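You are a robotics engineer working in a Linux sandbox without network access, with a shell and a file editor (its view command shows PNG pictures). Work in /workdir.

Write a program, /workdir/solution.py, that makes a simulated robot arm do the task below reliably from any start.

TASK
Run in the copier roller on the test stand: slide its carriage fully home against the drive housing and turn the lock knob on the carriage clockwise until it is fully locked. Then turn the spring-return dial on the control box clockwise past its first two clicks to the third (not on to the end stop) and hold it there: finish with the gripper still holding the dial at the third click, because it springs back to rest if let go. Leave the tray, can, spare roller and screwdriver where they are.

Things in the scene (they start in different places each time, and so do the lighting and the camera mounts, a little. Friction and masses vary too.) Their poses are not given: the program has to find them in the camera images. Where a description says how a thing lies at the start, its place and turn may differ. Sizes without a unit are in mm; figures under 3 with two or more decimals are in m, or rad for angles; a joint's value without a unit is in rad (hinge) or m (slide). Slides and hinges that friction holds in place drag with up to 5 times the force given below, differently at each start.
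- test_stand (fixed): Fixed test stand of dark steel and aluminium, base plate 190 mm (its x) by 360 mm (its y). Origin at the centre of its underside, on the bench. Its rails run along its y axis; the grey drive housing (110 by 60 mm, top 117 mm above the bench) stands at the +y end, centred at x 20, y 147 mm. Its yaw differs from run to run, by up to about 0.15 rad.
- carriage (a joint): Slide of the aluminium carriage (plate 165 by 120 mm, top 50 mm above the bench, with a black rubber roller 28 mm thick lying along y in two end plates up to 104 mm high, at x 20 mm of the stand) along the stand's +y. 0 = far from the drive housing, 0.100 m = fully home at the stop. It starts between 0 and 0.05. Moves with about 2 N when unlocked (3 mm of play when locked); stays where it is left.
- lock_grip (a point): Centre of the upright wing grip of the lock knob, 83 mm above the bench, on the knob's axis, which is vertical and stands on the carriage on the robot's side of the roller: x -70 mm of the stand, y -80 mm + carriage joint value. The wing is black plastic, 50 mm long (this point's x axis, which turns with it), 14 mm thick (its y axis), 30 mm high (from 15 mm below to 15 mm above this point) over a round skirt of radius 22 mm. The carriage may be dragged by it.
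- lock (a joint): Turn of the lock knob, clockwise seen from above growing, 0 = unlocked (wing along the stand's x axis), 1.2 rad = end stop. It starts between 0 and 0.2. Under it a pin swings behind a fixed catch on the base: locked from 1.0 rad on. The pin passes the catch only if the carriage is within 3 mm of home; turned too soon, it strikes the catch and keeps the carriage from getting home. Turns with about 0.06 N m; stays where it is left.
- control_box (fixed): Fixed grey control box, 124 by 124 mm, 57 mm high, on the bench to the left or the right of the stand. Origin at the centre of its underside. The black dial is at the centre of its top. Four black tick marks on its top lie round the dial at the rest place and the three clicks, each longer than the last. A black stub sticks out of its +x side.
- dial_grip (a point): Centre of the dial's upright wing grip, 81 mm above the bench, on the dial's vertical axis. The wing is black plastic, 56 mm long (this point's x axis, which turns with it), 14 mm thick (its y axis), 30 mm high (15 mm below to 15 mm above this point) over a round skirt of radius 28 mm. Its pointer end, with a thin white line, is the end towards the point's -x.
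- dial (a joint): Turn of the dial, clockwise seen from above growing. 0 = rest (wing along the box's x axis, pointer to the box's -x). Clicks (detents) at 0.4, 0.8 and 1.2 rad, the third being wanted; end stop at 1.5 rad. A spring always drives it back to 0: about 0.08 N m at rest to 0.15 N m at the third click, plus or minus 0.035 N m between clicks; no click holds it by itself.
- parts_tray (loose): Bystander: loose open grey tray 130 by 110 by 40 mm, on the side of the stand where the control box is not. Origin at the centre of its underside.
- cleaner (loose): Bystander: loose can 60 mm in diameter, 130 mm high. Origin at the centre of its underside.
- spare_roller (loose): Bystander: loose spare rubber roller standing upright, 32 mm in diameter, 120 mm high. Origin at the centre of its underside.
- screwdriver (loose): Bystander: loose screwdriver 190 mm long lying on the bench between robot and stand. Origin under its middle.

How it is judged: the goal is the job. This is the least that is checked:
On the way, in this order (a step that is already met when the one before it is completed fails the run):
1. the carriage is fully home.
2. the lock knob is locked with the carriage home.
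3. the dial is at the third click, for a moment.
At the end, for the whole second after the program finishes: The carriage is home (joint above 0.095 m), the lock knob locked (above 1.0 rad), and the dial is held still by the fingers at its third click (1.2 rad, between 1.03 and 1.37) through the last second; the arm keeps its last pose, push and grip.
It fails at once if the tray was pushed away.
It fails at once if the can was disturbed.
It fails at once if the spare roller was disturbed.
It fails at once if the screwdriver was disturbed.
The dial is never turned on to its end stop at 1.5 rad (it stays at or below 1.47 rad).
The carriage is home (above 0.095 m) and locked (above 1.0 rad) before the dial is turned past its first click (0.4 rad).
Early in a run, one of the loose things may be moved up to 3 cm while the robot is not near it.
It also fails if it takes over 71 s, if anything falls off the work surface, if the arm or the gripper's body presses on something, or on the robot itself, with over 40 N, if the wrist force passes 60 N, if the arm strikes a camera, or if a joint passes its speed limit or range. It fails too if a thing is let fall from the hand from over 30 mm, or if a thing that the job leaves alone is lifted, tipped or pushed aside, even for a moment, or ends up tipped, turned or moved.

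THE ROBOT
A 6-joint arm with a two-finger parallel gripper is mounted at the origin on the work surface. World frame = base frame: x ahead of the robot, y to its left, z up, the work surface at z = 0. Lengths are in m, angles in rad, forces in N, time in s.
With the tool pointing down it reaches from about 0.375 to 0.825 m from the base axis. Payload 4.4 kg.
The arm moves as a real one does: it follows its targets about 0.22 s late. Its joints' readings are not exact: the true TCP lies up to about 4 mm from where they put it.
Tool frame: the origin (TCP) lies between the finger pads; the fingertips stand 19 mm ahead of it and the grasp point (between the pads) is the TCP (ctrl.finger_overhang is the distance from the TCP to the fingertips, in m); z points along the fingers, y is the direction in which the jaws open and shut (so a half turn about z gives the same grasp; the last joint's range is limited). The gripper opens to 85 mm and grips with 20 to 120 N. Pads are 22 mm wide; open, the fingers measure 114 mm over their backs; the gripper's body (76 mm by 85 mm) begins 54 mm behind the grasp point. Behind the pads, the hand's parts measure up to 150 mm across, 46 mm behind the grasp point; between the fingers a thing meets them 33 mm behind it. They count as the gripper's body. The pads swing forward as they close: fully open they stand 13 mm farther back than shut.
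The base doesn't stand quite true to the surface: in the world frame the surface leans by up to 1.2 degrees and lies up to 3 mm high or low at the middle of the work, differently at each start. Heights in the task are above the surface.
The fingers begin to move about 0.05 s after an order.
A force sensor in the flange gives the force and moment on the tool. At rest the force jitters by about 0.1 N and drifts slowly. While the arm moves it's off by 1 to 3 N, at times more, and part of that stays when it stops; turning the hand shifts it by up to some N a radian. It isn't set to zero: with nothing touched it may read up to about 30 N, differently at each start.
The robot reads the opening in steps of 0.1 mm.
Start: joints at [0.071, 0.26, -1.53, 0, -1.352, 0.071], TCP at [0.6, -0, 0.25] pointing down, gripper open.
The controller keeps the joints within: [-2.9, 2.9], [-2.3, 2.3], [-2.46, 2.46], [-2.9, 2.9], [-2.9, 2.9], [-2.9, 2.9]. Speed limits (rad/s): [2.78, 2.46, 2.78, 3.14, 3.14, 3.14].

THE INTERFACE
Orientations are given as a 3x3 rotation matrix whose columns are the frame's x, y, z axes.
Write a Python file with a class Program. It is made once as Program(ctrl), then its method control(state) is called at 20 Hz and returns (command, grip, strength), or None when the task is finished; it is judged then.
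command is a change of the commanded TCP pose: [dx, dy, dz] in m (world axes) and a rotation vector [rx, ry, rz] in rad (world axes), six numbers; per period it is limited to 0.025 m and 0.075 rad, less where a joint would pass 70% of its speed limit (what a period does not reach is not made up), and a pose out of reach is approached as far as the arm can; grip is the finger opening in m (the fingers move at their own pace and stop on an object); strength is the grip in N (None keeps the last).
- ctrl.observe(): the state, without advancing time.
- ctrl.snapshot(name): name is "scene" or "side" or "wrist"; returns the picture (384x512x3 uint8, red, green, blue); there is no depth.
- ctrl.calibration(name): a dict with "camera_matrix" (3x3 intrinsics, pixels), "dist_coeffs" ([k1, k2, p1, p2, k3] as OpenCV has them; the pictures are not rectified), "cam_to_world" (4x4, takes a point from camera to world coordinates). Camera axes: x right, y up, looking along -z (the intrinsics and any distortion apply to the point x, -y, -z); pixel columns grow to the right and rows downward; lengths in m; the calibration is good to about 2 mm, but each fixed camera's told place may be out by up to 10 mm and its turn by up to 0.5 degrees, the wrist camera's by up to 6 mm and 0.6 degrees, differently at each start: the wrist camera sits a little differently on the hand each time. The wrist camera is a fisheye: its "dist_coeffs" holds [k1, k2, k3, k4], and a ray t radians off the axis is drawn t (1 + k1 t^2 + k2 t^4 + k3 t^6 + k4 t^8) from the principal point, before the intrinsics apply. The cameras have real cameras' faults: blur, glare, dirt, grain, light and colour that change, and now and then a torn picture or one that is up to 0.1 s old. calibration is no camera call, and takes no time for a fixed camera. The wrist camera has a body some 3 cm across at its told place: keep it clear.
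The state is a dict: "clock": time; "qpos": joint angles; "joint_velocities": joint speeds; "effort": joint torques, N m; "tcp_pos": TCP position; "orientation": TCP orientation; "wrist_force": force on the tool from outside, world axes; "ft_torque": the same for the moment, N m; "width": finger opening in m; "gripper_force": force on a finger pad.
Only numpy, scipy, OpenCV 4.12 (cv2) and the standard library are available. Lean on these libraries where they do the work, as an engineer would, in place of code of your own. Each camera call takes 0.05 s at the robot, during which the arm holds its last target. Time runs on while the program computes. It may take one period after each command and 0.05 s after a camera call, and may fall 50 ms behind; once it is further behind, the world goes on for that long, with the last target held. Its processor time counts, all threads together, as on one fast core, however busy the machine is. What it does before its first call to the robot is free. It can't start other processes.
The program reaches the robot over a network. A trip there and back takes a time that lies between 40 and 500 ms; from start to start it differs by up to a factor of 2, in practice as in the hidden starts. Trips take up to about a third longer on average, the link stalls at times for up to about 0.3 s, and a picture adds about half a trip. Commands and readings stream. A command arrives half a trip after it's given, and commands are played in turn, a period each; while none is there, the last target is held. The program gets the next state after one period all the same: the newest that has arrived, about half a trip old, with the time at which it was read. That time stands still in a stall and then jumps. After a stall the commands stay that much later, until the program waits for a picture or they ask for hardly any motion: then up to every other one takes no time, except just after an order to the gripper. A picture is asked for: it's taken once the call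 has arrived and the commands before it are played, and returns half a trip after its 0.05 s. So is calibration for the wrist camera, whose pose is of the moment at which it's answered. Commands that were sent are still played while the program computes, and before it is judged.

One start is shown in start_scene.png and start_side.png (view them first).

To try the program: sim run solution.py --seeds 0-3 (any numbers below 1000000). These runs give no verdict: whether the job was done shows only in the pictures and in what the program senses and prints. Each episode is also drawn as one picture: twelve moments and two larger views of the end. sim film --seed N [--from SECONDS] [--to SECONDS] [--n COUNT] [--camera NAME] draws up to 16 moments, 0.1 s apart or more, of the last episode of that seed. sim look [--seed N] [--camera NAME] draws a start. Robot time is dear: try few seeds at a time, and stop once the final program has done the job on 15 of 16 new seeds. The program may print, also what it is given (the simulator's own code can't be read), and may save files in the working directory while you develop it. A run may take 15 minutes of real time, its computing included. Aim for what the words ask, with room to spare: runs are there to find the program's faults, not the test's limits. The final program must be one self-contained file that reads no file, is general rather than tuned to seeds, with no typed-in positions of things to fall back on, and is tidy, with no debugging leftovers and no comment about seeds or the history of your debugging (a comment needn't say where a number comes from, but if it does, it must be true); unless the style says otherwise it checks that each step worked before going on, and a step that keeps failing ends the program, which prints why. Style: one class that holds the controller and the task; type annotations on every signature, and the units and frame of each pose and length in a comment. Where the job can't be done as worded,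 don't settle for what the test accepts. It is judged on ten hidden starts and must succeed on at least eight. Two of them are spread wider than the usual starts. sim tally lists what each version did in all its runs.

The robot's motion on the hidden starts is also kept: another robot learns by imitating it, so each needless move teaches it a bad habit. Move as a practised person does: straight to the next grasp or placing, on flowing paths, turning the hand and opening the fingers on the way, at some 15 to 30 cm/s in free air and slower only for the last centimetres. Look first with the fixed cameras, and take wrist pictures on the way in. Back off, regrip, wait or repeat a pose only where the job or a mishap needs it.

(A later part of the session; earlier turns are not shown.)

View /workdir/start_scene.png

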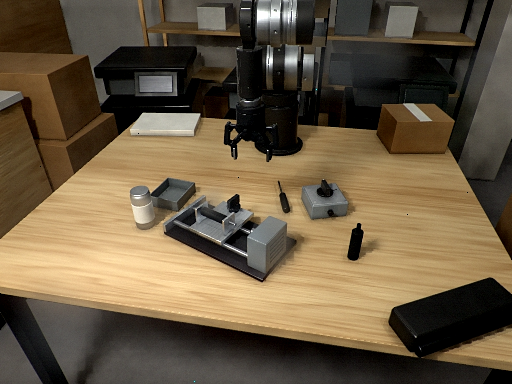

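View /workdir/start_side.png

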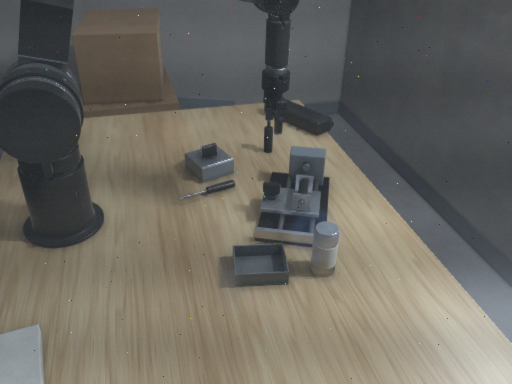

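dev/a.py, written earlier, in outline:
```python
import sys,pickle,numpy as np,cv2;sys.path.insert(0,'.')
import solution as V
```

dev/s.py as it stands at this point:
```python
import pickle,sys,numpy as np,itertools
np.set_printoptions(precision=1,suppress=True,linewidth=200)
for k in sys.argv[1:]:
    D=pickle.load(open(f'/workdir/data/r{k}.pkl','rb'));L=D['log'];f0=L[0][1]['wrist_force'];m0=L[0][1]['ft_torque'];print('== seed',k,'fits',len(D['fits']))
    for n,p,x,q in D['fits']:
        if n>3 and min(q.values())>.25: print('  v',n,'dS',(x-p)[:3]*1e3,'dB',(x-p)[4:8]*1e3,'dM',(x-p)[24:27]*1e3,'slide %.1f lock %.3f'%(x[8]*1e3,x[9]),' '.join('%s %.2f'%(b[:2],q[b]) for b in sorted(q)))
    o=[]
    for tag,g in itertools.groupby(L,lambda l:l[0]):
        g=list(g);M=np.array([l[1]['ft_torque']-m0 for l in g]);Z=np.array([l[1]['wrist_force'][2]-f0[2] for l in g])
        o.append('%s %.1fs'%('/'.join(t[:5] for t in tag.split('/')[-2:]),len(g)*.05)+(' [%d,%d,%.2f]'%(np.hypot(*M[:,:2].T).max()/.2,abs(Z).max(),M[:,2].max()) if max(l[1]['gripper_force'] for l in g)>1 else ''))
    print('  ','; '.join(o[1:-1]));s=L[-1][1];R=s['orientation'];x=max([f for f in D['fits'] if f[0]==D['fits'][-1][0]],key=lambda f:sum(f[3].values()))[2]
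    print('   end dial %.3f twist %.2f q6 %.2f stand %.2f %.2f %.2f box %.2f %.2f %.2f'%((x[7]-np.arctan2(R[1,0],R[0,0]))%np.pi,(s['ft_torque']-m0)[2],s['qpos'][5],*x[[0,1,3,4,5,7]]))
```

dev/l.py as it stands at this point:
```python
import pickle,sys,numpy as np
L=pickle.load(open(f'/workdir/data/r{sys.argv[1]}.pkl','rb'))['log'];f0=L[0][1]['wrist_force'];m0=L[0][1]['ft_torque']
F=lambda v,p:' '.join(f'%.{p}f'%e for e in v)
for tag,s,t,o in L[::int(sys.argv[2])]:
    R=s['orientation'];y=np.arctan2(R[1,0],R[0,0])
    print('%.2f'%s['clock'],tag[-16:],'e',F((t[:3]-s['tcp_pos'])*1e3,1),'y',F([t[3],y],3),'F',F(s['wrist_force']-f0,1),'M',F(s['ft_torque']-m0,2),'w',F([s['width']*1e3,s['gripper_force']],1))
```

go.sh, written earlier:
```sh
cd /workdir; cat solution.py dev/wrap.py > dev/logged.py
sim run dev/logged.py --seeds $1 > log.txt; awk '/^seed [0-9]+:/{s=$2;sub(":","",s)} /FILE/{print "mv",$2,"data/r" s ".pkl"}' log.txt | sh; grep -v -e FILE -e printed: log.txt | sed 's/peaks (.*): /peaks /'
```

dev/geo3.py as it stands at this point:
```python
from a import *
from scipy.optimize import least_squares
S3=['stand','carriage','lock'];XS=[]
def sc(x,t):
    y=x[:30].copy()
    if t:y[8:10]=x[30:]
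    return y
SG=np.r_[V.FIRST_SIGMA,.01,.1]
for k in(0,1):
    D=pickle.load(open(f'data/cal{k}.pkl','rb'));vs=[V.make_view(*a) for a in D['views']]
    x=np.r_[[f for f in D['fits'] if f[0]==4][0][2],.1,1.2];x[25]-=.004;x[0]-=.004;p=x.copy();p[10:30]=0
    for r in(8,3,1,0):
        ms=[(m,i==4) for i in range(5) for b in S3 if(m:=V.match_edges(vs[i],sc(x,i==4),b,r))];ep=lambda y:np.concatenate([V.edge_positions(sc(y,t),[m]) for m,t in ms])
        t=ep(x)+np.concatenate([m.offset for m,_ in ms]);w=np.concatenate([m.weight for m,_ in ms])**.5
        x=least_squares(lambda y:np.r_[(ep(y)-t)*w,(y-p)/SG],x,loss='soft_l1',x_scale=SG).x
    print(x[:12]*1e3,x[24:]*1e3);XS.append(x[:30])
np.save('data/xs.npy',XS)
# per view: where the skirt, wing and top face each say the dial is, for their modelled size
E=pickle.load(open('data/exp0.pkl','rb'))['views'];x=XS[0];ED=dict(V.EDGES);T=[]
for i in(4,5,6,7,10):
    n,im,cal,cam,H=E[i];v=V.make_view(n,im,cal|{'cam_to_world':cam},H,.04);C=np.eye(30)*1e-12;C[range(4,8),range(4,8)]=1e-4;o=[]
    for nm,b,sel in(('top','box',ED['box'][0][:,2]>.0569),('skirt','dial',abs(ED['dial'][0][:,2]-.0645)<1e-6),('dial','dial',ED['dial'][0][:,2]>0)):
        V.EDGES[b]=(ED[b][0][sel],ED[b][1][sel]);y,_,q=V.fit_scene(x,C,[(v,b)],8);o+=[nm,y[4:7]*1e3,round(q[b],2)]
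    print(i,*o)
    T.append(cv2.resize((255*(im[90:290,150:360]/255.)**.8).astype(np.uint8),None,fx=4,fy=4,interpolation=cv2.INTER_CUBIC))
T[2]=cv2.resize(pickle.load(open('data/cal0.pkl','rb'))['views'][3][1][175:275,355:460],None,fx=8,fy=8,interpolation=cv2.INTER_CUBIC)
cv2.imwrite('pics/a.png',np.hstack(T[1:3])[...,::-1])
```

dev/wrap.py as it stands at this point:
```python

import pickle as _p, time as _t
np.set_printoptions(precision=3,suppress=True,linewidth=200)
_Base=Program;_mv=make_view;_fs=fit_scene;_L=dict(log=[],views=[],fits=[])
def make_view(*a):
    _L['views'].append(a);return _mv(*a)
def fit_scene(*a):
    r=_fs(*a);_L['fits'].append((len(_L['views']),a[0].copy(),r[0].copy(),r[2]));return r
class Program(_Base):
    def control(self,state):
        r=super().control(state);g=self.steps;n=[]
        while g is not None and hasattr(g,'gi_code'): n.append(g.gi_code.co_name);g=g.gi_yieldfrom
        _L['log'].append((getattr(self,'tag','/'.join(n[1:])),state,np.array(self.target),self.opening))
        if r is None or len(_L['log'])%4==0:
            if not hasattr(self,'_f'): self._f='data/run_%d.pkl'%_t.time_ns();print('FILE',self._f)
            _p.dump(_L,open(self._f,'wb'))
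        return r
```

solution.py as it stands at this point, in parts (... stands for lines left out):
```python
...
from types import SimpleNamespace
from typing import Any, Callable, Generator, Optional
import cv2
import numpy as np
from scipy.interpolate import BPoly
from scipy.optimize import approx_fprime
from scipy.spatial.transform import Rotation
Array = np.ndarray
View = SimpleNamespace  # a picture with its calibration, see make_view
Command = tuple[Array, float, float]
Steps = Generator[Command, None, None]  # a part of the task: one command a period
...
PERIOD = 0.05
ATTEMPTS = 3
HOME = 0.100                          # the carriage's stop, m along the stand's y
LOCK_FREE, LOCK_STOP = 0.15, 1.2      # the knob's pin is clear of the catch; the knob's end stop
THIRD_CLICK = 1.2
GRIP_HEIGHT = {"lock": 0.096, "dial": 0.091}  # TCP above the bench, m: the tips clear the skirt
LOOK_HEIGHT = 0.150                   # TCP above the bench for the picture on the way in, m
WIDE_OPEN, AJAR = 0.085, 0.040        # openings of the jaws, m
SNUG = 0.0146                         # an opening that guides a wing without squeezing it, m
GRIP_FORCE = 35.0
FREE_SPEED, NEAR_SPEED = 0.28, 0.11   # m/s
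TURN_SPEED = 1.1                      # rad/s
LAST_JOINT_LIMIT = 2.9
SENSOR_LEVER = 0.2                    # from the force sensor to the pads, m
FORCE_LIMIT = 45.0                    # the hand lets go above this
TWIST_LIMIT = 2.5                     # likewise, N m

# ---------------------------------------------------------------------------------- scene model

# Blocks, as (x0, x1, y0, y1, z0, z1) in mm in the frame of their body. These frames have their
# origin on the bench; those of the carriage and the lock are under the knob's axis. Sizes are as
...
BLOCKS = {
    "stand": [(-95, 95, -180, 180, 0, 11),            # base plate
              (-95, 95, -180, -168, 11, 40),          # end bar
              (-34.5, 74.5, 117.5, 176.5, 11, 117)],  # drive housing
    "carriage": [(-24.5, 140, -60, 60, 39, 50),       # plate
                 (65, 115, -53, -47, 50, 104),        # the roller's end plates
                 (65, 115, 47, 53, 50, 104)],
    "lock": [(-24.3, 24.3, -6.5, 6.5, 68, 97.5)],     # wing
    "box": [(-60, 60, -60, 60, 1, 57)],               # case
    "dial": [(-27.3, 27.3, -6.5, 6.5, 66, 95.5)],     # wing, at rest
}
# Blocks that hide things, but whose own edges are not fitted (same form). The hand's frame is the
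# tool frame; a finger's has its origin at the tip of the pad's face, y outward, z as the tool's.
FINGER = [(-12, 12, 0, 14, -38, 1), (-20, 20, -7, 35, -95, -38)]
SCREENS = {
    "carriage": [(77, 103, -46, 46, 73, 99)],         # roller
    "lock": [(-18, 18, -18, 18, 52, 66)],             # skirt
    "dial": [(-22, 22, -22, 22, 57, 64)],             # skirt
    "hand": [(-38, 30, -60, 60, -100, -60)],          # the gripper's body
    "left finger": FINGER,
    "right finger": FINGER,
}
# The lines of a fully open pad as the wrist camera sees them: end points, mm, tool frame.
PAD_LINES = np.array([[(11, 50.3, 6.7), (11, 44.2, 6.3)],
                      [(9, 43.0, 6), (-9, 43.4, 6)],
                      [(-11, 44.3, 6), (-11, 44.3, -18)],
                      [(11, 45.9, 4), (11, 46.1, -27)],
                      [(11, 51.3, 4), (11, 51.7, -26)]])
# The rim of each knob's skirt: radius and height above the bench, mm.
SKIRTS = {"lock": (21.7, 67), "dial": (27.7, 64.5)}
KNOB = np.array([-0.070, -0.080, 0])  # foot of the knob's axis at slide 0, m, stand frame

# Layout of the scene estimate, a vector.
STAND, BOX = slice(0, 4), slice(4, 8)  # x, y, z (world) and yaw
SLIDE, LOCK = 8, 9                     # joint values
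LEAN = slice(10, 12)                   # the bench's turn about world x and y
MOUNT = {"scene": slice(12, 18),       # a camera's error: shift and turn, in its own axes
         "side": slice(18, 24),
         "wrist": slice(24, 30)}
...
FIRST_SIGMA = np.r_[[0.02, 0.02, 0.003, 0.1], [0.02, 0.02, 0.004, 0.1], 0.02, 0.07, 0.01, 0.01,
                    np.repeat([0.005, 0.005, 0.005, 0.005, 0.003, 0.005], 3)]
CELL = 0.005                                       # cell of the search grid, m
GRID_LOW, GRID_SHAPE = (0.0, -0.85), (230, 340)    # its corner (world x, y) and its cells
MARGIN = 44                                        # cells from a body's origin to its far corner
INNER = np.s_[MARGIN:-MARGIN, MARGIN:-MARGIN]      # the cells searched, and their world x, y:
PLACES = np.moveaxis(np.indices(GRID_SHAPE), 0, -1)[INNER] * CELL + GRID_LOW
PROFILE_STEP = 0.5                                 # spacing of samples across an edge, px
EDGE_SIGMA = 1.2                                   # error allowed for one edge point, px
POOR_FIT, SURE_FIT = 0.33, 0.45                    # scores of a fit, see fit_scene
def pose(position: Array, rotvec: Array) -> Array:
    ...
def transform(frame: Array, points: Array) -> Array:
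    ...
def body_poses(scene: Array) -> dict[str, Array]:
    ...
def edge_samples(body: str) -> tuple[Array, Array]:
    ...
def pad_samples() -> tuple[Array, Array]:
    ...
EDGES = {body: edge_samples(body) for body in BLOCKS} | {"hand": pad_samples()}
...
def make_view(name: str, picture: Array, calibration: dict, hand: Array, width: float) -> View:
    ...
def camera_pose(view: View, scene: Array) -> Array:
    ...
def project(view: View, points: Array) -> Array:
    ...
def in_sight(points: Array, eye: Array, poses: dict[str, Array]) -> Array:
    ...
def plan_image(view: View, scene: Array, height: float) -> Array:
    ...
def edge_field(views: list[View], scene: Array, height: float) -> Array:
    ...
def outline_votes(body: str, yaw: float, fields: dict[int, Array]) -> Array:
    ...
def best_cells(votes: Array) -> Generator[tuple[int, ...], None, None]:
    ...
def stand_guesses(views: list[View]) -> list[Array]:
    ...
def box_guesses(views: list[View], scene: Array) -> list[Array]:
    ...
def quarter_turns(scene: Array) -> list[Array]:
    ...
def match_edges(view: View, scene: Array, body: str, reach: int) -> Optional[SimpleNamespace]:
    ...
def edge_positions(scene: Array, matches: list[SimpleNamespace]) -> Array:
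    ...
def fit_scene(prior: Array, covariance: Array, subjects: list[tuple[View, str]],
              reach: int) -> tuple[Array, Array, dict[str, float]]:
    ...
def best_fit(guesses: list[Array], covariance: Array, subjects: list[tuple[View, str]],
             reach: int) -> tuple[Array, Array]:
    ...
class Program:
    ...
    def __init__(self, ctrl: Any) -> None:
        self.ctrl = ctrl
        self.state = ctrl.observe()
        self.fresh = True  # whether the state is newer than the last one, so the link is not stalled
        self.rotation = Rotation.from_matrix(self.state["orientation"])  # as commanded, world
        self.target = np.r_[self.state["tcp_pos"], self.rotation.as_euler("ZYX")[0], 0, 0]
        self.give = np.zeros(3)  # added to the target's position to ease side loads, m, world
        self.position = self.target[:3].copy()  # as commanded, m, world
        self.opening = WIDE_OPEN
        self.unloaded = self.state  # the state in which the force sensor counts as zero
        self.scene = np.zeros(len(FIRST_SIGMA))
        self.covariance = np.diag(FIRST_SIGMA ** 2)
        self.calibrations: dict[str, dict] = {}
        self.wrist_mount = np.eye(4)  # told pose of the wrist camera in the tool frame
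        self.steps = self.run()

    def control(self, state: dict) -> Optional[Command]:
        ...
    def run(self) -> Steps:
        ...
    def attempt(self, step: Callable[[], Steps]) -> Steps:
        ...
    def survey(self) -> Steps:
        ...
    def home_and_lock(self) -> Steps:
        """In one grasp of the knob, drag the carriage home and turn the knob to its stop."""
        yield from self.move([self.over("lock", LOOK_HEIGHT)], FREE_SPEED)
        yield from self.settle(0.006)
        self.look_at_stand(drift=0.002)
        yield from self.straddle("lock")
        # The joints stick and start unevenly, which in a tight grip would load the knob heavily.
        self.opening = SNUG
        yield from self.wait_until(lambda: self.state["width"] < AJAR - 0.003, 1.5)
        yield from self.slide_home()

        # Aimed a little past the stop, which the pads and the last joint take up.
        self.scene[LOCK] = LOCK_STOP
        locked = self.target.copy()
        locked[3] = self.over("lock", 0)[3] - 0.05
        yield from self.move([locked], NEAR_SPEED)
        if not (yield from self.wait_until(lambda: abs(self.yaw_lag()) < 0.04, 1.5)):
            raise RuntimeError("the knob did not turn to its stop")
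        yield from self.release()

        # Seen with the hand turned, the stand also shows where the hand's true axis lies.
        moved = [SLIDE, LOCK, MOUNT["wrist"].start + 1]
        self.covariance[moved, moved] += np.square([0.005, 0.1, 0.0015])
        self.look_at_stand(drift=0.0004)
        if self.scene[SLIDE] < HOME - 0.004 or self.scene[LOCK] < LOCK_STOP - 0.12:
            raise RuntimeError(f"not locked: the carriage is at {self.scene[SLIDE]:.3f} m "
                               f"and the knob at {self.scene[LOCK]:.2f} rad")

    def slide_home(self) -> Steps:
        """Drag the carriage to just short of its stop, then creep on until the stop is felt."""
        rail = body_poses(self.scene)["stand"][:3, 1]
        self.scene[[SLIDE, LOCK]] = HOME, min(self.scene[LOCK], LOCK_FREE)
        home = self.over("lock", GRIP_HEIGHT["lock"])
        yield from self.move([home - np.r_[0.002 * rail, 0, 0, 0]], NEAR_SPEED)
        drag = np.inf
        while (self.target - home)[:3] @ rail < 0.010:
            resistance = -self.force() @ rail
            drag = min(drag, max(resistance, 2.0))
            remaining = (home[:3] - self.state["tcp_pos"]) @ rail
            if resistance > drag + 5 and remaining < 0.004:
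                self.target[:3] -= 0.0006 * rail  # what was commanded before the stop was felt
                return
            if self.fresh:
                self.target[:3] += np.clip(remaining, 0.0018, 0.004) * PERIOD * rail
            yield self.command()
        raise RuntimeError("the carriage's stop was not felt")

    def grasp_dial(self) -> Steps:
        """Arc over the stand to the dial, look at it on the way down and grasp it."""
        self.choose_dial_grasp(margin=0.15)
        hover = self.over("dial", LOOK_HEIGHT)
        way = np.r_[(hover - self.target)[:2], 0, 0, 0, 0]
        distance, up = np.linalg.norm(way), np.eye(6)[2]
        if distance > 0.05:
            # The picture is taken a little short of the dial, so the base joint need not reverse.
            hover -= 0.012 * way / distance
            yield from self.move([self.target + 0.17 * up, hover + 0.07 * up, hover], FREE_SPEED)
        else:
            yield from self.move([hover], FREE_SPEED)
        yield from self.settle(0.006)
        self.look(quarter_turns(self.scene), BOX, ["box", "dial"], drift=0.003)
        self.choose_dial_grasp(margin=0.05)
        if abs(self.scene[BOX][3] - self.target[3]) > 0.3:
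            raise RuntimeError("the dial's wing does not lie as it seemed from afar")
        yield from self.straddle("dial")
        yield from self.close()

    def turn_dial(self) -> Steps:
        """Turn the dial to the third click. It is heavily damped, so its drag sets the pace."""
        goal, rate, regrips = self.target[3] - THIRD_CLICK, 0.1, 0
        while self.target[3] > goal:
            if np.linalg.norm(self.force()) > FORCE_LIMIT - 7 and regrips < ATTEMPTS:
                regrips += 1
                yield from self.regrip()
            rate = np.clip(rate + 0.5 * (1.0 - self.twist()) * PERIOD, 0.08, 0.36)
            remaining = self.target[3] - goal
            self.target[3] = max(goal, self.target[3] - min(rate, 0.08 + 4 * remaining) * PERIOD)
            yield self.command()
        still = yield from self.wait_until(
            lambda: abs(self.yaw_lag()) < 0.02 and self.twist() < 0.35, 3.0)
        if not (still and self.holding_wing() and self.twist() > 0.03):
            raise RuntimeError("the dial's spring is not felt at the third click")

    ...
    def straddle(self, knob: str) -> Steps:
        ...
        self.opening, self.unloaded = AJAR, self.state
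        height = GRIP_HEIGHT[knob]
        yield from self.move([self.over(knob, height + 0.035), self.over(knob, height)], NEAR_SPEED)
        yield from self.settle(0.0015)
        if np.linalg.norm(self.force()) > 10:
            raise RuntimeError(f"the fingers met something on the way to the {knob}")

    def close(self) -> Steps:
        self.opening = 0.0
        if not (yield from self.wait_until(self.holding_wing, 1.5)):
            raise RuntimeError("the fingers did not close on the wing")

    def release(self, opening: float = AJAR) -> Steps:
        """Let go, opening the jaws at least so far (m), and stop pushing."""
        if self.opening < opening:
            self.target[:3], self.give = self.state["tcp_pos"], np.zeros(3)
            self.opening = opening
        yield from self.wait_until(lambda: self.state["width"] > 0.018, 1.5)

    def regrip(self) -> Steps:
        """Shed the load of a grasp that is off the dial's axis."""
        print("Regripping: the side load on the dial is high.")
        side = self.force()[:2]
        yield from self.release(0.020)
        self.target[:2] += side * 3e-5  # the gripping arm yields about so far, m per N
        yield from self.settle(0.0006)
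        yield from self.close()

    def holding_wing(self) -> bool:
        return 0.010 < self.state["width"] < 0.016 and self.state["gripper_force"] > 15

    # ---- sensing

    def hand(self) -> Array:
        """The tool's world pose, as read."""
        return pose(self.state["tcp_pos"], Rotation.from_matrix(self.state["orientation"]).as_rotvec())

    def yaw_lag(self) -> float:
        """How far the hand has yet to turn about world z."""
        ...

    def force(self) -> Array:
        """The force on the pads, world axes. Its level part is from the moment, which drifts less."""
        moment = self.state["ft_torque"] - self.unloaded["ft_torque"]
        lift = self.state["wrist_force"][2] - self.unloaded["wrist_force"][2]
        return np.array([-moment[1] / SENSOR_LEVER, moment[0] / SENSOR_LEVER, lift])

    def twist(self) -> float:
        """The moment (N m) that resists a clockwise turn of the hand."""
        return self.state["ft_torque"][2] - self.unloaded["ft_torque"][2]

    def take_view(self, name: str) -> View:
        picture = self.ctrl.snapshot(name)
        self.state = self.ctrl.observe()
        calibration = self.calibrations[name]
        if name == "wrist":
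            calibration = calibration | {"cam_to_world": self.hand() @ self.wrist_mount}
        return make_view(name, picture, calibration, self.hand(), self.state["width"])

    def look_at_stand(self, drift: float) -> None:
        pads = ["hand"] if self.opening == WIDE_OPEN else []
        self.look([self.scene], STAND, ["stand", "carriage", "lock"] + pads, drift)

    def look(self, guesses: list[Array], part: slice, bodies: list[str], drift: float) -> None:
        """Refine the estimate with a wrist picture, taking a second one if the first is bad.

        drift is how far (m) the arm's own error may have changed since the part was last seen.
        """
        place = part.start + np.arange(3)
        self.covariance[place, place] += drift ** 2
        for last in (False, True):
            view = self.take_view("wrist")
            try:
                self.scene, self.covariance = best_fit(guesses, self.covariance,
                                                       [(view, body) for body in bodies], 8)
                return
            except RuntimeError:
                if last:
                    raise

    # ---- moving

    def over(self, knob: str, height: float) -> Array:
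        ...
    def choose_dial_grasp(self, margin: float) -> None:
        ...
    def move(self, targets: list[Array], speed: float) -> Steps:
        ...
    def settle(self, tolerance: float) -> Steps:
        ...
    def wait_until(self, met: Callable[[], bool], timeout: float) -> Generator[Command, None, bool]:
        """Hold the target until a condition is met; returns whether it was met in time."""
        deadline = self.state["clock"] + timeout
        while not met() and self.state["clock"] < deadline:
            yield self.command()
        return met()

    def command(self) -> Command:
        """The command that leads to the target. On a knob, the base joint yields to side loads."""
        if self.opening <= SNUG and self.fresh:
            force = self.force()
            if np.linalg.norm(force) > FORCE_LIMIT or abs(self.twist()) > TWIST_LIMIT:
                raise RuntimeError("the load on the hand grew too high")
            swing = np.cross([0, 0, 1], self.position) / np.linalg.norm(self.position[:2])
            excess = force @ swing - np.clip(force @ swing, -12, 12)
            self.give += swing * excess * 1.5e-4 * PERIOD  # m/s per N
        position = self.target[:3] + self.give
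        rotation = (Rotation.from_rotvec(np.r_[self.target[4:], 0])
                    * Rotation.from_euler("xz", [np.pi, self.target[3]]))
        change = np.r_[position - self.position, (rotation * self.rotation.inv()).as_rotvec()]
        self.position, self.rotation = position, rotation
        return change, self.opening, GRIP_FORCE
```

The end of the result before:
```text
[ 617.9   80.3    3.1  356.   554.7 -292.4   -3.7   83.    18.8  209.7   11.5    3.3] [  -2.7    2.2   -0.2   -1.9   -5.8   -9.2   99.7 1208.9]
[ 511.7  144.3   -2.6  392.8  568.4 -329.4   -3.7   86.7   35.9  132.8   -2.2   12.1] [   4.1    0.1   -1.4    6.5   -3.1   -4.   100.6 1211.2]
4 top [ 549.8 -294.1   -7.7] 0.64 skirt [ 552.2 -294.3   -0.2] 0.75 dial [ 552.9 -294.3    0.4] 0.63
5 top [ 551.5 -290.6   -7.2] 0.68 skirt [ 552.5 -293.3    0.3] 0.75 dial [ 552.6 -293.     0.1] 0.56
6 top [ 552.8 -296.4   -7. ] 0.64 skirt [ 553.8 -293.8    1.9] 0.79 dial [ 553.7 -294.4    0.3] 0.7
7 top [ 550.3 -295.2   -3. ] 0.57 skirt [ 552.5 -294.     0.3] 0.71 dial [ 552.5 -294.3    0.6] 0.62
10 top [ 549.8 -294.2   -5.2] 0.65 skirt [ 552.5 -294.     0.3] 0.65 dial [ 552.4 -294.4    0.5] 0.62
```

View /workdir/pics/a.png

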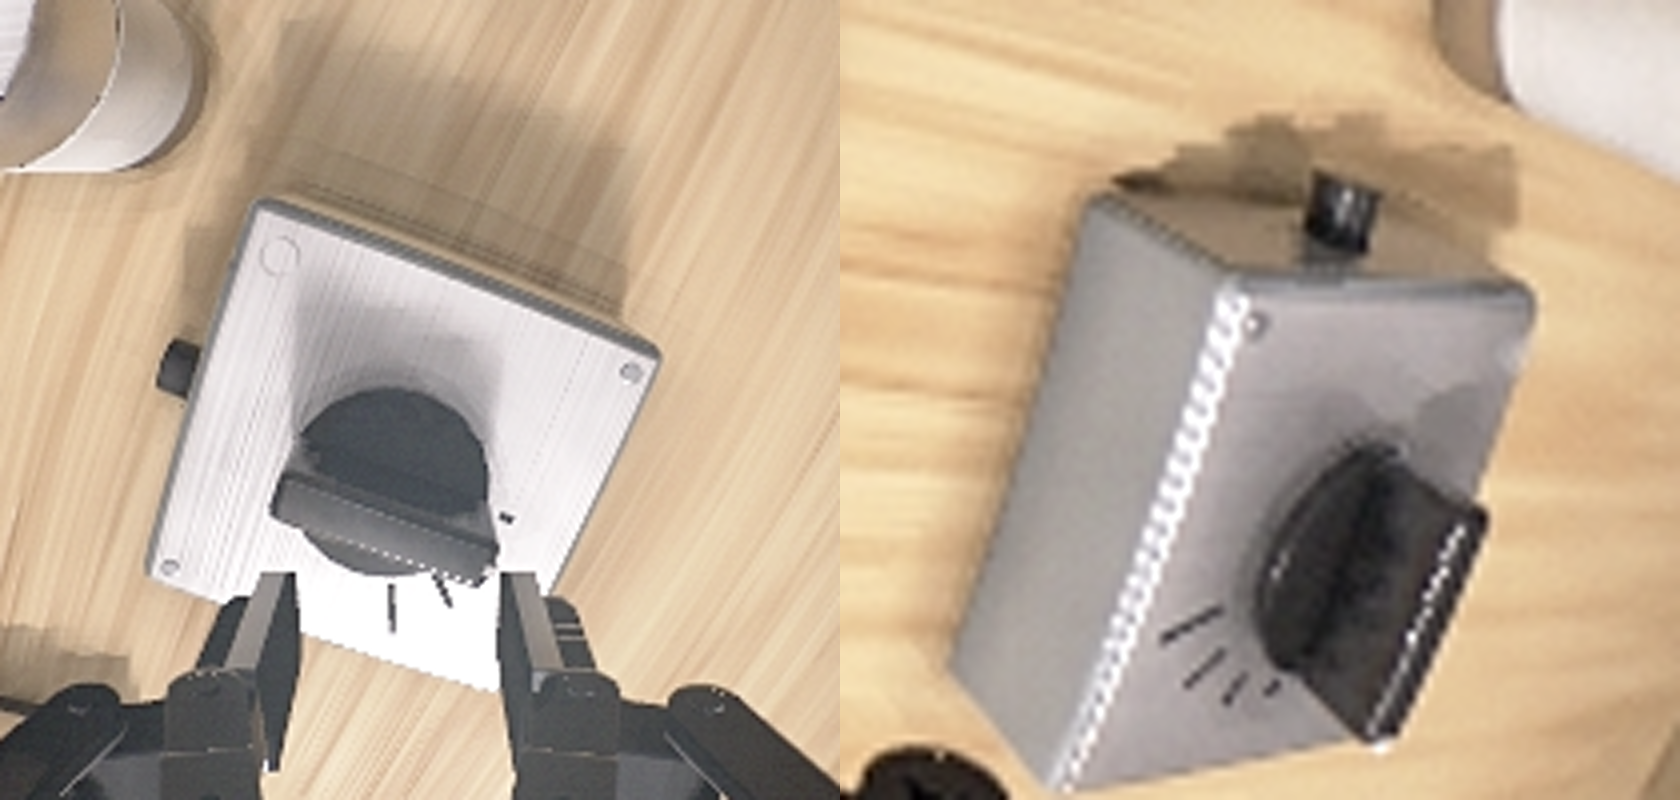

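```bash
cd /workdir; cat > dev/pads.py <<'E'
from a import *
XS=np.load('data/xs.npy');O=[]
for k,x in enumerate(XS):
    D=pickle.load(open(f'data/cal{k}.pkl','rb'));old=[f for f in D['fits'] if f[0]==4][0][2];v=V.make_view(*D['views'][3]);Hi=np.linalg.inv(v.gripper['hand'])
    A=Hi@V.camera_pose(v,old);B=Hi@V.camera_pose(v,x)
    for sg in(1,-1):
        P=V.PAD_LINES.reshape(-1,3)/1e3*[1,sg,1];ray=(P-A[:3,3])@A[:3,:3]@B[:3,:3].T
        O.append((B[:3,3]+ray*((P[:,0]-B[0,3])/ray[:,0])[:,None])*[1,sg,1]*1e3)
print(np.array(O)[:,:2].reshape(4,6));L=np.mean(O,0).round(1).reshape(5,2,3)
s=open('solution.py').read();a=s.index('PAD_LINES = ');b=s.index('# The rim of each')
t='PAD_LINES = np.array(['+(',\n'+' '*22).join('['+', '.join('(%g, %g, %g)'%tuple(p) for p in l)+']' for l in L)+'])\n';print(t)
open('solution.py','w').write(s[:a]+t+s[b:])
E
python3 dev/pads.py; python3 - <<'E'
s=open('solution.py').read()
def rep(a,b):
    global s
    assert s.count(a)==1,a
    s=s.replace(a,b)
def cut(a,b,t):
    global s
    i=s.index(a);j=s.index(b,i) if b else len(s);s=s[:i]+t+s[j:]
rep('(-60, 60, -60, 60, 1, 57)],     ','(-59.5, 59.5, -59.5, 59.5, 1, 57)],')
rep('57)],          # case','57)],       # case')
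rep('''FORCE_LIMIT =''','''WRIST_LEVER = 0.3465                  # from the centre of the wrist to the TCP, m
FORCE_LIMIT =''')
rep('''        self.give = np.zeros(3)  # added to the target's position to ease side loads, m, world
''','''        self.give = np.zeros(3)  # how far the wrist swings the TCP off the target, m, world
        self.push = np.zeros(3)  # the force with which the hand is to lean on a knob, world
''')
rep('''        self.choose_dial_grasp(margin=0.05)
''','''        # The box's bevelled rim gives a good yaw, but the dial alone gives the better position.
        self.loosen(BOX, 0.003)
        self.scene, self.covariance = best_fit([self.scene], self.covariance, [(view, "dial")], 2)
        self.choose_dial_grasp(margin=0.05)
''')
rep('        self.look(quarter_turns(self.scene), BOX, ["box", "dial"], drift=0.003)','        self.loosen(BOX, 0.003)\n        view = self.look(quarter_turns(self.scene), ["box", "dial"])')
cut('    def take_view','        for last in','''    def take_view(self, name: str) -> View:
        earlier = self.hand()
        picture = self.ctrl.snapshot(name)
        self.state = self.ctrl.observe()
        hand = 0.2 * earlier + 0.8 * self.hand()  # the picture is a little older than the state
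        calibration = self.calibrations[name]
        if name == "wrist":
            calibration = calibration | {"cam_to_world": hand @ self.wrist_mount}
        return make_view(name, picture, calibration, hand, self.state["width"])

    def loosen(self, part: slice, drift: float) -> None:
        """Let a part's position change by about drift (m), as the arm's own error does."""
        place = part.start + np.arange(3)
        self.covariance[place, place] += drift ** 2

    def look_at_stand(self, drift: float) -> None:
        self.loosen(STAND, drift)
        pads = ["hand"] if self.opening == WIDE_OPEN else []
        self.look([self.scene], ["stand", "carriage", "lock"] + pads)

    def look(self, guesses: list[Array], bodies: list[str]) -> View:
        """Refine the estimate with a wrist picture, taking a second one if the first is bad."""
''')
rep('''                return
            except RuntimeError:
                if last:
                    raise
''','''                break
            except RuntimeError:
                if last:
                    raise
        return view
''')
rep('''        yield from self.settle(0.006)
        self.loosen(BOX''','''        yield from self.settle(0.005)
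        self.loosen(BOX''')
rep('[self.target + 0.17 * up, hover + 0.07 * up, hover]','[self.target + 0.15 * up, hover + 0.08 * up, hover]')
rep('''            remaining = (home[:3] - self.state["tcp_pos"]) @ rail
''','''            astray, remaining = np.array([across, rail]) @ (home[:3] - self.state["tcp_pos"])
''')
rep('rail = body_poses(self.scene)["stand"][:3, 1]','across, rail = body_poses(self.scene)["stand"][:3, :2].T')
rep('''the stop was felt
''','''the stop was felt
                self.push = (drag + 3) * rail
''')
rep('''0.004) * PERIOD * rail
''','''0.004) * PERIOD * rail
                if remaining < 0.008:  # get back on the knob's axis for the turn
                    self.give += 1.2 * astray * PERIOD * across
''')
cut('    def close','    def holding_wing','''    def close(self) -> Steps:
        """Grip a wing, slowly over the last millimetres so that the hand can centre itself on it."""
        self.opening = LOOSE
        deadline = self.state["clock"] + 6
        while not self.holding_wing():
            if self.state["clock"] > deadline:
                raise RuntimeError("the fingers did not close on the wing")
            if self.fresh and self.state["width"] < AJAR - 0.003 and self.side_load() < 12:
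                self.opening = max(self.opening - 0.006 * PERIOD, 0)
            yield self.command()
        self.opening = 0.0

    def release(self, opening: float = AJAR) -> Steps:
        """Let go, opening the jaws at least so far (m), and stop pushing."""
        if self.opening < opening:
            self.target[:3], self.give, self.push = self.state["tcp_pos"], np.zeros(3), np.zeros(3)
            self.opening = opening
        yield from self.wait_until(lambda: self.state["width"] > LOOSE, 1.5)

    def regrip(self) -> Steps:
        """Shed the load of a grasp that is off the dial's axis."""
        print("Regripping: the load on the dial is high.")
        yield from self.release(LOOSE + 0.001)
        yield from self.settle(0.0015)
        yield from self.close()

''')
rep('0.010 < self.state["width"] < 0.016 and self.state["gripper_force"] > 15','''(0.010 < self.state["width"] < LOOSE
                and self.state["gripper_force"] > 8 + self.side_load() / 2)''')
rep('''SNUG = 0.0146 ''','''LOOSE = 0.017                         # the opening below which a wing may be touched, m
SNUG = 0.0146 ''')
rep('''    def twist(self)''','''    def side_load(self) -> float:
        return float(np.linalg.norm(self.force()[:2]))

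    def twist(self)''')
rep('''            rate = np.clip(rate + 0.5 * (1.0 - self.twist()) * PERIOD, 0.08, 0.36)
''','''            fastest = np.interp(self.side_load(), [15, 28], [0.36, 0.06])  # rad/s
            rate = np.clip(rate + 0.5 * (1.0 - self.twist()) * PERIOD, 0.06, fastest)
''')
cut('    def command(self)',None,'''    def command(self) -> Command:
        """The command that leads to the target.

        On a knob the hand yields to side loads. It swings about the wrist to do so, because the
        large joints have too much friction to follow such small changes.
        """
        if self.opening <= LOOSE and self.fresh:
            if np.linalg.norm(self.force()) > FORCE_LIMIT or abs(self.twist()) > TWIST_LIMIT:
                raise RuntimeError("the load on the hand grew too high")
            load = (self.force() + self.push)[:2]
            self.give[:2] += (load - load.clip(-3, 3)) * 2e-4 * PERIOD  # m/s per N
            self.give = self.give.clip(-0.008, 0.008)
        position = self.target[:3] + self.give
        tilt = np.r_[self.target[4:], 0] + np.cross(self.give, [0, 0, 1]) / WRIST_LEVER
        rotation = Rotation.from_rotvec(tilt) * Rotation.from_euler("xz", [np.pi, self.target[3]])
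        change = np.r_[position - self.position, (rotation * self.rotation.inv()).as_rotvec()]
        self.position, self.rotation = position, rotation
        return change, self.opening, GRIP_FORCE
''')
open('solution.py','w').write(s)
E
sed -i 's/np.array(self.target),self.opening/np.r_[self.target,self.give],self.opening/' dev/wrap.py; sed -i "s/,'y',F/,'g',F(t[6:8]*1e3,1),'y',F/" dev/l.py; sh dev/go.sh 0-1; python3 dev/s.py 0 1; python3 dev/l.py 1 3 | tail -n +19 | grep -v -e dial/move -e straddle
```

```text
[[11.  48.4  0.4 11.  42.6  0.1]
 [11.  47.6  0.9 11.  41.7  0.5]
 [11.  49.   1.7 11.  43.2  1.4]
 [11.  46.2  1.7 11.  40.5  1.3]]
PAD_LINES = np.array([[(11, 47.8, 1.2), (11, 42, 0.8)],
                      [(9, 40.9, 0.7), (-9, 41.7, 1.9)],
                      [(-11, 42.6, 2.1), (-11, 42.6, -21.1)],
                      [(11, 43.6, -1.4), (11, 43.7, -30.9)],
                      [(11, 48.7, -1.4), (11, 49.1, -30)]])

seed 0: ran (21.26 s, 0.53 s of it while the program computed)
  peaks {'wrist_N': 29.68, 'joint_speed': 0.39}
    Done: carriage home and locked, dial held at its third click.
seed 1: ran (22.84 s, 0.44 s of it while the program computed)
  peaks {'wrist_N': 33.86, 'joint_speed': 0.34}
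    Done: carriage home and locked, dial held at its third click.
seed 0 drawn, picture: /workdir/pics/film_23_0.png
seed 1 drawn, picture: /workdir/pics/film_23_1.png
2 run
== seed 0 fits 6
  v 4 dS [-0.4 -0.9  0.4] dB [ 0.1 -0.2  0.3  0.1] dM [-0.1  0.1  0.3] slide 18.6 lock 0.195 ca 0.58 ha 0.78 lo 0.71 st 0.56
  v 5 dS [1.2 0.1 0.4] dB [ 1.  -0.2  0.1 -0.6] dM [-0.  -1.1  0.3] slide 99.4 lock 1.206 ca 0.46 lo 0.60 st 0.56
  v 6 dS [ 0.  -0.1 -0. ] dB [-2.  -1.  -1.8  1.6] dM [ 0.   0.1 -0. ] slide 99.4 lock 1.206 bo 0.51 di 0.57
  v 6 dS [-0. -0.  0.] dB [ 1.8 -0.   2.8  0.1] dM [-0. -0.  0.] slide 99.4 lock 1.206 di 0.64
   home_/move 0.8s; settl/wait_ 0.4s; strad/move 0.9s; settl/wait_ 0.4s; home_/wait_ 0.2s; slide/move 1.2s [5,5,0.02]; home_/slide 1.6s [16,11,-0.07]; home_/move 1.5s [20,5,0.29]; home_/wait_ 0.3s [14,2,0.31]; relea/wait_ 0.3s [14,2,0.32]; grasp/move 2.0s; settl/wait_ 0.7s; strad/move 1.0s; settl/wait_ 0.4s; grasp/close 1.2s [8,7,0.12]; turn_ 4.2s [21,28,1.08]; turn_/wait_ 0.6s [9,28,1.03]
   end dial 1.192 twist 0.32 q6 0.67 stand 0.62 0.08 0.36 box 0.55 -0.29 0.09
== seed 1 fits 6
  v 4 dS [ 0.9 -1.9 -0.2] dB [0.6 0.2 0.2 0.7] dM [ 0.  -0.1  0.4] slide 35.8 lock 0.134 ca 0.57 ha 0.74 lo 0.58 st 0.57
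  v 5 dS [0.9 0.  0.6] dB [ 0.4 -0.3  0.3 -0.6] dM [-0.  -1.2  0.2] slide 100.2 lock 1.200 ca 0.47 lo 0.51 st 0.55
  v 6 dS [ 0. -0. -0.] dB [-1.3 -0.1 -1.1 -1.8] dM [ 0.   0.1 -0. ] slide 100.2 lock 1.200 bo 0.59 di 0.59
  v 6 dS [-0. -0.  0.] dB [ 1.1  0.1  2.6 -0.1] dM [-0. -0.  0.] slide 100.1 lock 1.200 di 0.64
   home_/move 1.1s; settl/wait_ 0.4s; strad/move 0.9s; settl/wait_ 0.4s; home_/wait_ 0.2s; slide/move 1.0s [8,8,0.13]; home_/slide 2.7s [10,7,0.11]; home_/move 1.5s [12,9,0.30]; home_/wait_ 0.2s [10,4,0.32]; relea/wait_ 0.2s [10,2,0.32]; grasp/move 2.4s; settl/wait_ 0.4s; strad/move 1.0s; settl/wait_ 1.0s; grasp/close 1.1s [7,1,0.12]; turn_ 4.5s [29,25,1.15]; turn_/wait_ 0.6s [12,24,1.09]
   end dial 1.191 twist 0.36 q6 0.64 stand 0.51 0.15 0.39 box 0.56 -0.33 0.08
4.15 ettle/wait_until e 0.7 -0.9 -1.0 g 0.0 0.0 y 0.255 0.255 F 1.2 1.4 0.0 M -0.04 -0.03 0.01 w 40.0 0.0
4.26 _lock/wait_until e -0.0 -1.1 -0.9 g 0.0 0.0 y 0.255 0.256 F 0.9 0.8 -0.1 M -0.03 -0.02 -0.01 w 40.0 0.0
4.45 /slide_home/move e -0.2 -1.0 -0.7 g 0.0 0.0 y 0.255 0.256 F 0.2 1.1 -0.5 M -0.04 -0.00 0.01 w 32.8 0.0
4.60 /slide_home/move e -1.6 2.5 -0.6 g 0.0 -0.0 y 0.255 0.255 F -0.3 -4.5 2.6 M -1.00 0.22 0.03 w 14.7 2.1
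4.74 /slide_home/move e -6.1 13.8 -0.5 g 0.0 -0.0 y 0.255 0.255 F -0.2 2.4 0.9 M 0.23 0.13 0.02 w 14.6 0.9
4.89 /slide_home/move e -11.9 28.2 -0.3 g 0.0 -0.0 y 0.255 0.254 F 1.1 3.1 2.1 M 0.32 -0.13 0.01 w 14.6 1.0
5.04 /slide_home/move e -15.7 39.3 1.1 g 0.0 -0.1 y 0.255 0.249 F 6.2 -4.6 8.2 M -1.19 -0.92 0.13 w 14.6 4.0
5.18 /slide_home/move e -15.5 39.8 1.9 g 0.1 -0.2 y 0.255 0.250 F 5.9 -5.3 8.1 M -1.22 -0.85 0.12 w 14.6 3.9
5.35 /slide_home/move e -10.7 28.0 1.6 g 0.1 -0.3 y 0.255 0.251 F 6.4 -6.2 -0.9 M -1.09 -1.00 0.10 w 14.6 3.5
5.49 _lock/slide_home e -5.7 16.1 1.6 g 0.2 -0.3 y 0.255 0.252 F 7.0 -4.2 -2.7 M -0.97 -1.06 0.11 w 14.6 3.4
5.65 _lock/slide_home e -2.3 7.7 1.5 g 0.3 -0.4 y 0.255 0.254 F 6.5 -3.9 -3.6 M -0.92 -1.06 0.10 w 14.6 3.2
5.79 _lock/slide_home e -1.3 5.5 1.5 g 0.5 -0.4 y 0.255 0.253 F 6.5 -4.7 -1.1 M -0.96 -1.02 0.09 w 14.6 3.2
5.95 _lock/slide_home e -1.2 5.0 1.6 g 0.6 -0.4 y 0.255 0.252 F 5.4 -4.3 0.5 M -1.03 -0.89 0.11 w 14.6 3.2
6.10 _lock/slide_home e -1.2 4.9 1.6 g 0.8 -0.4 y 0.255 0.252 F 4.9 -4.7 1.6 M -1.08 -0.75 0.10 w 14.6 3.3
6.23 _lock/slide_home e -1.2 4.9 1.6 g 0.9 -0.4 y 0.255 0.252 F 3.7 -4.9 2.2 M -1.15 -0.58 0.10 w 14.6 3.3
6.38 _lock/slide_home e -1.2 4.8 1.6 g 1.1 -0.5 y 0.255 0.251 F 2.3 -5.5 3.2 M -1.25 -0.38 0.08 w 14.6 3.4
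6.55 _lock/slide_home e -1.1 4.6 1.6 g 1.2 -0.5 y 0.255 0.251 F 2.6 -5.6 4.3 M -1.32 -0.21 0.09 w 14.6 3.5
6.68 _lock/slide_home e -1.0 4.4 1.6 g 1.3 -0.6 y 0.255 0.251 F 1.9 -6.0 5.2 M -1.37 -0.10 0.09 w 14.6 3.5
6.84 _lock/slide_home e -1.0 4.2 1.7 g 1.4 -0.6 y 0.255 0.251 F 1.3 -6.0 5.9 M -1.43 0.02 0.08 w 14.6 3.5
6.98 _lock/slide_home e -1.0 4.2 1.7 g 1.5 -0.7 y 0.255 0.251 F 1.1 -5.9 6.6 M -1.41 0.15 0.07 w 14.6 3.5
7.14 _lock/slide_home e -1.1 4.4 1.7 g 1.6 -0.8 y 0.255 0.251 F 0.6 -6.5 6.7 M -1.42 0.25 0.06 w 14.6 3.3
7.30 _lock/slide_home e -1.1 4.5 1.7 g 1.7 -0.9 y 0.255 0.251 F 0.0 -7.2 6.7 M -1.53 0.30 0.06 w 14.6 3.6
7.45 _lock/slide_home e -1.2 4.6 1.7 g 1.9 -1.0 y 0.255 0.251 F -0.6 -7.4 7.4 M -1.58 0.39 0.05 w 14.6 3.6
7.58 _lock/slide_home e -1.3 4.8 1.7 g 2.0 -1.1 y 0.255 0.251 F -1.0 -7.6 7.4 M -1.63 0.44 0.05 w 14.6 3.7
7.71 _lock/slide_home e -1.4 5.0 1.7 g 2.1 -1.2 y 0.255 0.251 F -0.0 -8.3 7.4 M -1.78 0.30 0.06 w 14.6 4.2
7.89 _lock/slide_home e -1.4 5.2 1.7 g 2.2 -1.3 y 0.255 0.251 F 0.9 -9.5 6.9 M -1.94 0.15 0.09 w 14.6 4.8
8.05 _lock/slide_home e -1.5 5.4 1.7 g 2.3 -1.5 y 0.255 0.252 F 1.5 -10.1 6.7 M -2.06 0.01 0.10 w 14.6 5.2
8.19 me_and_lock/move e -1.4 4.9 1.7 g 2.3 -1.6 y 0.249 0.252 F -0.5 -11.6 7.8 M -2.40 0.42 0.10 w 14.6 5.8
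8.34 me_and_lock/move e -1.3 4.9 1.7 g 2.2 -1.6 y 0.184 0.252 F 0.3 -12.1 8.6 M -2.41 0.28 0.08 w 14.6 5.9
8.48 me_and_lock/move e -1.3 4.9 1.7 g 2.2 -1.7 y 0.042 0.250 F 0.5 -11.2 7.4 M -2.25 0.18 0.10 w 14.6 5.6
8.63 me_and_lock/move e -1.4 4.9 1.7 g 2.2 -1.7 y -0.117 0.224 F -0.1 -9.1 7.3 M -1.95 0.18 0.23 w 14.6 9.1
8.79 me_and_lock/move e -1.4 4.9 1.7 g 2.1 -1.7 y -0.277 0.131 F -1.2 -3.9 6.7 M -0.88 0.43 0.25 w 14.6 9.2
8.94 me_and_lock/move e -1.4 4.8 1.7 g 2.0 -1.5 y -0.436 -0.005 F -4.0 3.2 5.8 M 0.62 0.76 0.26 w 14.6 9.6
9.06 me_and_lock/move e -1.4 4.6 1.7 g 1.9 -1.3 y -0.596 -0.123 F -5.0 2.9 7.5 M 0.61 1.12 0.25 w 14.6 9.4
9.25 me_and_lock/move e -1.4 4.3 1.7 g 1.8 -1.0 y -0.749 -0.323 F -2.1 6.4 5.7 M 1.29 0.31 0.25 w 14.6 9.6
9.39 me_and_lock/move e -1.6 4.2 1.7 g 1.7 -0.7 y -0.844 -0.473 F -3.0 6.1 4.7 M 1.31 0.28 0.28 w 14.6 9.6
9.55 me_and_lock/move e -1.7 4.0 1.7 g 1.7 -0.4 y -0.861 -0.638 F -1.4 7.2 4.8 M 1.44 0.02 0.30 w 14.6 9.6
9.70 _lock/wait_until e -1.8 4.0 1.6 g 1.7 -0.0 y -0.861 -0.764 F 3.5 9.4 2.8 M 1.88 -1.09 0.32 w 14.6 10.0
9.84 lease/wait_until e 0.0 0.0 0.0 g 0.0 0.0 y -0.861 -0.828 F 1.0 8.1 3.0 M 1.74 -0.70 0.32 w 14.6 9.7
10.00 lease/wait_until e -0.0 -0.0 -0.0 g 0.0 0.0 y -0.861 -0.852 F 2.1 8.6 1.7 M 1.84 -0.93 0.32 w 14.6 9.7
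12.78 ettle/wait_until e 3.5 -17.9 -25.7 g 0.0 0.0 y 0.087 0.046 F 0.7 -0.6 0.5 M -0.08 -0.04 0.01 w 40.0 0.0
12.94 ettle/wait_until e 2.0 -5.1 -6.3 g 0.0 0.0 y 0.087 0.073 F 0.8 0.9 0.1 M -0.04 -0.02 0.00 w 40.0 0.0
14.36 ettle/wait_until e -3.3 1.0 -12.7 g 0.0 0.0 y 0.085 0.085 F 0.0 0.7 0.0 M -0.02 -0.02 0.01 w 40.0 0.0
14.53 ettle/wait_until e -1.3 0.3 -3.2 g 0.0 0.0 y 0.085 0.085 F 0.7 1.0 -0.3 M -0.02 -0.01 0.01 w 40.0 0.0
14.68 ettle/wait_until e -0.6 0.0 -1.5 g 0.0 0.0 y 0.085 0.085 F 0.8 1.1 0.3 M -0.02 -0.01 0.01 w 40.0 0.0
14.83 ettle/wait_until e -0.9 0.2 -1.5 g 0.0 0.0 y 0.085 0.085 F 0.9 1.0 0.4 M -0.01 -0.02 0.01 w 40.0 0.0
14.98 ettle/wait_until e -0.9 0.3 -1.5 g 0.0 0.0 y 0.085 0.085 F 0.7 1.1 0.4 M -0.02 -0.02 0.01 w 40.0 0.0
15.11 ettle/wait_until e -0.9 0.3 -1.5 g 0.0 0.0 y 0.085 0.085 F 0.7 0.7 0.2 M -0.02 -0.01 0.00 w 40.0 0.0
15.28 grasp_dial/close e -0.6 0.1 -1.2 g 0.0 0.0 y 0.085 0.085 F 0.4 1.0 -0.1 M -0.01 -0.03 0.01 w 40.0 0.0
15.40 grasp_dial/close e -0.1 -0.1 -0.7 g 0.0 0.0 y 0.085 0.085 F 0.9 0.7 0.1 M -0.02 -0.01 0.00 w 40.0 0.0
15.53 grasp_dial/close e -0.0 -0.1 -0.7 g 0.0 0.0 y 0.085 0.085 F 0.9 0.5 0.0 M -0.03 -0.02 0.01 w 32.8 0.0
15.73 grasp_dial/close e 0.1 -0.2 -0.2 g 0.0 0.0 y 0.085 0.085 F 0.7 0.9 0.0 M -0.01 -0.03 0.01 w 16.8 0.0
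15.88 grasp_dial/close e 0.3 -0.3 0.3 g 0.0 0.0 y 0.085 0.085 F 0.1 0.7 0.0 M -0.01 -0.02 -0.00 w 16.2 0.0
16.00 grasp_dial/close e 0.3 -0.3 0.3 g 0.0 0.0 y 0.085 0.085 F -0.1 0.7 -0.2 M -0.03 -0.02 0.02 w 15.5 0.0
16.16 grasp_dial/close e 0.3 -0.3 0.3 g 0.0 -0.0 y 0.085 0.085 F 0.1 -3.4 0.1 M -0.79 -0.04 0.05 w 14.6 2.0
16.32 grasp_dial/close e 0.3 0.0 0.3 g 0.0 -0.1 y 0.085 0.085 F -2.0 -4.4 1.3 M -1.00 0.37 0.12 w 13.9 8.6
16.47 turn_dial e 0.3 0.0 0.3 g -0.0 -0.1 y 0.063 0.085 F -3.5 -3.5 6.9 M -0.81 0.67 0.09 w 13.5 32.9
16.62 turn_dial e 0.3 0.0 0.3 g -0.0 -0.1 y 0.031 0.085 F -3.6 -3.4 6.9 M -0.80 0.69 0.08 w 13.5 34.6
16.78 turn_dial e 0.3 0.1 0.3 g -0.0 -0.1 y -0.012 0.079 F -1.1 0.9 5.8 M 0.15 0.23 0.28 w 13.5 34.5
16.93 turn_dial e 0.3 0.1 0.3 g -0.0 -0.1 y -0.062 0.056 F -0.7 2.7 6.6 M 0.40 0.22 0.49 w 13.5 35.1
17.07 turn_dial e 0.3 0.0 0.3 g -0.0 -0.1 y -0.116 0.024 F -0.6 4.1 7.2 M 0.76 0.18 0.66 w 13.5 36.8
17.23 turn_dial e 0.3 0.0 0.3 g -0.0 -0.1 y -0.170 -0.019 F -1.0 7.7 8.1 M 1.27 0.17 0.82 w 13.5 39.4
17.38 turn_dial e 0.3 -0.0 0.3 g -0.0 0.1 y -0.224 -0.069 F -0.7 9.6 9.2 M 1.89 0.15 0.93 w 13.5 41.8
17.52 turn_dial e 0.3 -0.1 0.3 g -0.0 0.4 y -0.278 -0.118 F -0.6 12.9 10.8 M 2.53 0.10 0.95 w 13.5 43.1
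17.67 turn_dial e 0.3 -0.1 0.3 g -0.0 0.6 y -0.330 -0.172 F -0.9 17.0 11.8 M 3.26 0.00 0.97 w 13.5 43.4
17.82 turn_dial e 0.3 -0.1 0.3 g -0.0 1.1 y -0.371 -0.226 F 0.1 21.4 13.1 M 3.99 -0.13 0.93 w 13.5 42.9
17.97 turn_dial e 0.3 -0.2 0.3 g -0.0 1.7 y -0.400 -0.274 F 0.3 24.2 13.2 M 4.65 -0.28 0.92 w 13.5 43.0
18.11 turn_dial e 0.3 -0.2 0.3 g -0.0 2.4 y -0.417 -0.320 F 1.7 26.7 14.6 M 5.22 -0.45 0.88 w 13.5 42.6
18.27 turn_dial e 0.3 -0.2 0.3 g -0.0 3.1 y -0.427 -0.363 F 2.4 30.4 14.9 M 5.86 -0.67 0.77 w 13.5 40.6
18.43 turn_dial e 0.2 -0.4 0.3 g -0.0 3.8 y -0.438 -0.391 F -0.7 26.2 16.0 M 5.12 -0.27 0.59 w 13.5 38.1
18.57 turn_dial e 0.1 -0.5 0.3 g -0.0 4.3 y -0.455 -0.408 F -4.5 17.9 17.7 M 3.50 0.61 0.45 w 13.5 36.9
18.73 turn_dial e 0.1 -0.7 0.3 g -0.1 4.6 y -0.478 -0.420 F -7.3 10.9 19.4 M 2.24 1.25 0.36 w 13.5 36.8
18.88 turn_dial e 0.1 -0.7 0.4 g -0.2 4.7 y -0.509 -0.433 F -9.7 5.9 21.2 M 1.26 1.70 0.40 w 13.5 36.9
19.02 turn_dial e 0.0 -0.8 0.4 g -0.4 4.8 y -0.546 -0.450 F -11.6 2.9 22.1 M 0.63 1.96 0.47 w 13.5 37.3
19.17 turn_dial e 0.1 -0.9 0.4 g -0.6 4.8 y -0.589 -0.473 F -7.3 -1.0 20.7 M -0.10 1.07 0.57 w 13.5 37.5
19.32 turn_dial e 0.0 -0.9 0.4 g -0.7 4.8 y -0.637 -0.503 F -6.2 -0.1 20.7 M -0.05 1.02 0.70 w 13.5 38.4
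19.48 turn_dial e 0.0 -1.0 0.4 g -0.7 4.8 y -0.688 -0.545 F -5.9 0.0 21.3 M 0.16 0.84 0.78 w 13.5 39.7
19.62 turn_dial e -0.0 -1.0 0.4 g -0.7 4.8 y -0.741 -0.586 F -5.7 2.1 21.9 M 0.39 0.66 0.85 w 13.5 40.8
19.74 turn_dial e -0.0 -1.1 0.4 g -0.7 4.8 y -0.795 -0.623 F -4.9 2.3 21.9 M 0.59 0.49 0.90 w 13.5 41.7
19.93 turn_dial e -0.1 -1.1 0.4 g -0.7 4.8 y -0.849 -0.684 F -3.3 4.3 22.5 M 0.84 0.15 0.99 w 13.5 43.2
20.08 turn_dial e -0.1 -1.2 0.4 g -0.7 4.9 y -0.903 -0.740 F -2.6 5.3 23.3 M 1.03 -0.14 1.03 w 13.5 44.4
20.23 turn_dial e -0.2 -1.3 0.4 g -0.7 4.9 y -0.956 -0.791 F -0.8 6.1 23.9 M 1.14 -0.44 1.09 w 13.5 45.3
20.35 turn_dial e -0.2 -1.3 0.4 g -0.7 5.0 y -1.009 -0.836 F 0.7 6.8 23.7 M 1.21 -0.71 1.12 w 13.5 45.9
20.53 turn_dial e -0.3 -1.4 0.4 g -0.6 5.1 y -1.060 -0.902 F 3.3 6.6 25.2 M 1.20 -1.13 1.15 w 13.5 46.0
20.68 turn_dial e -0.3 -1.5 0.4 g -0.5 5.2 y -1.097 -0.955 F 3.6 5.6 25.2 M 1.13 -1.47 1.09 w 13.5 45.9
20.83 turn_dial e -0.4 -1.5 0.4 g -0.4 5.3 y -1.115 -1.007 F 5.8 5.3 24.3 M 1.00 -1.85 1.09 w 13.5 45.3
20.98 _dial/wait_until e -0.4 -1.6 0.4 g -0.1 5.3 y -1.115 -1.051 F 8.2 4.7 24.6 M 0.78 -2.22 1.03 w 13.5 43.5
21.13 _dial/wait_until e -0.5 -1.6 0.4 g 0.1 5.3 y -1.115 -1.086 F 9.0 2.8 23.5 M 0.45 -2.47 0.81 w 13.5 39.8
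21.27 _dial/wait_until e -0.5 -1.7 0.4 g 0.4 5.3 y -1.115 -1.101 F 9.6 1.6 23.6 M 0.08 -2.54 0.54 w 13.5 37.6
21.42  e -0.5 -1.7 0.4 g 0.6 5.3 y -1.115 -1.106 F 9.2 -0.2 24.5 M -0.26 -2.47 0.36 w 13.5 37.3
```

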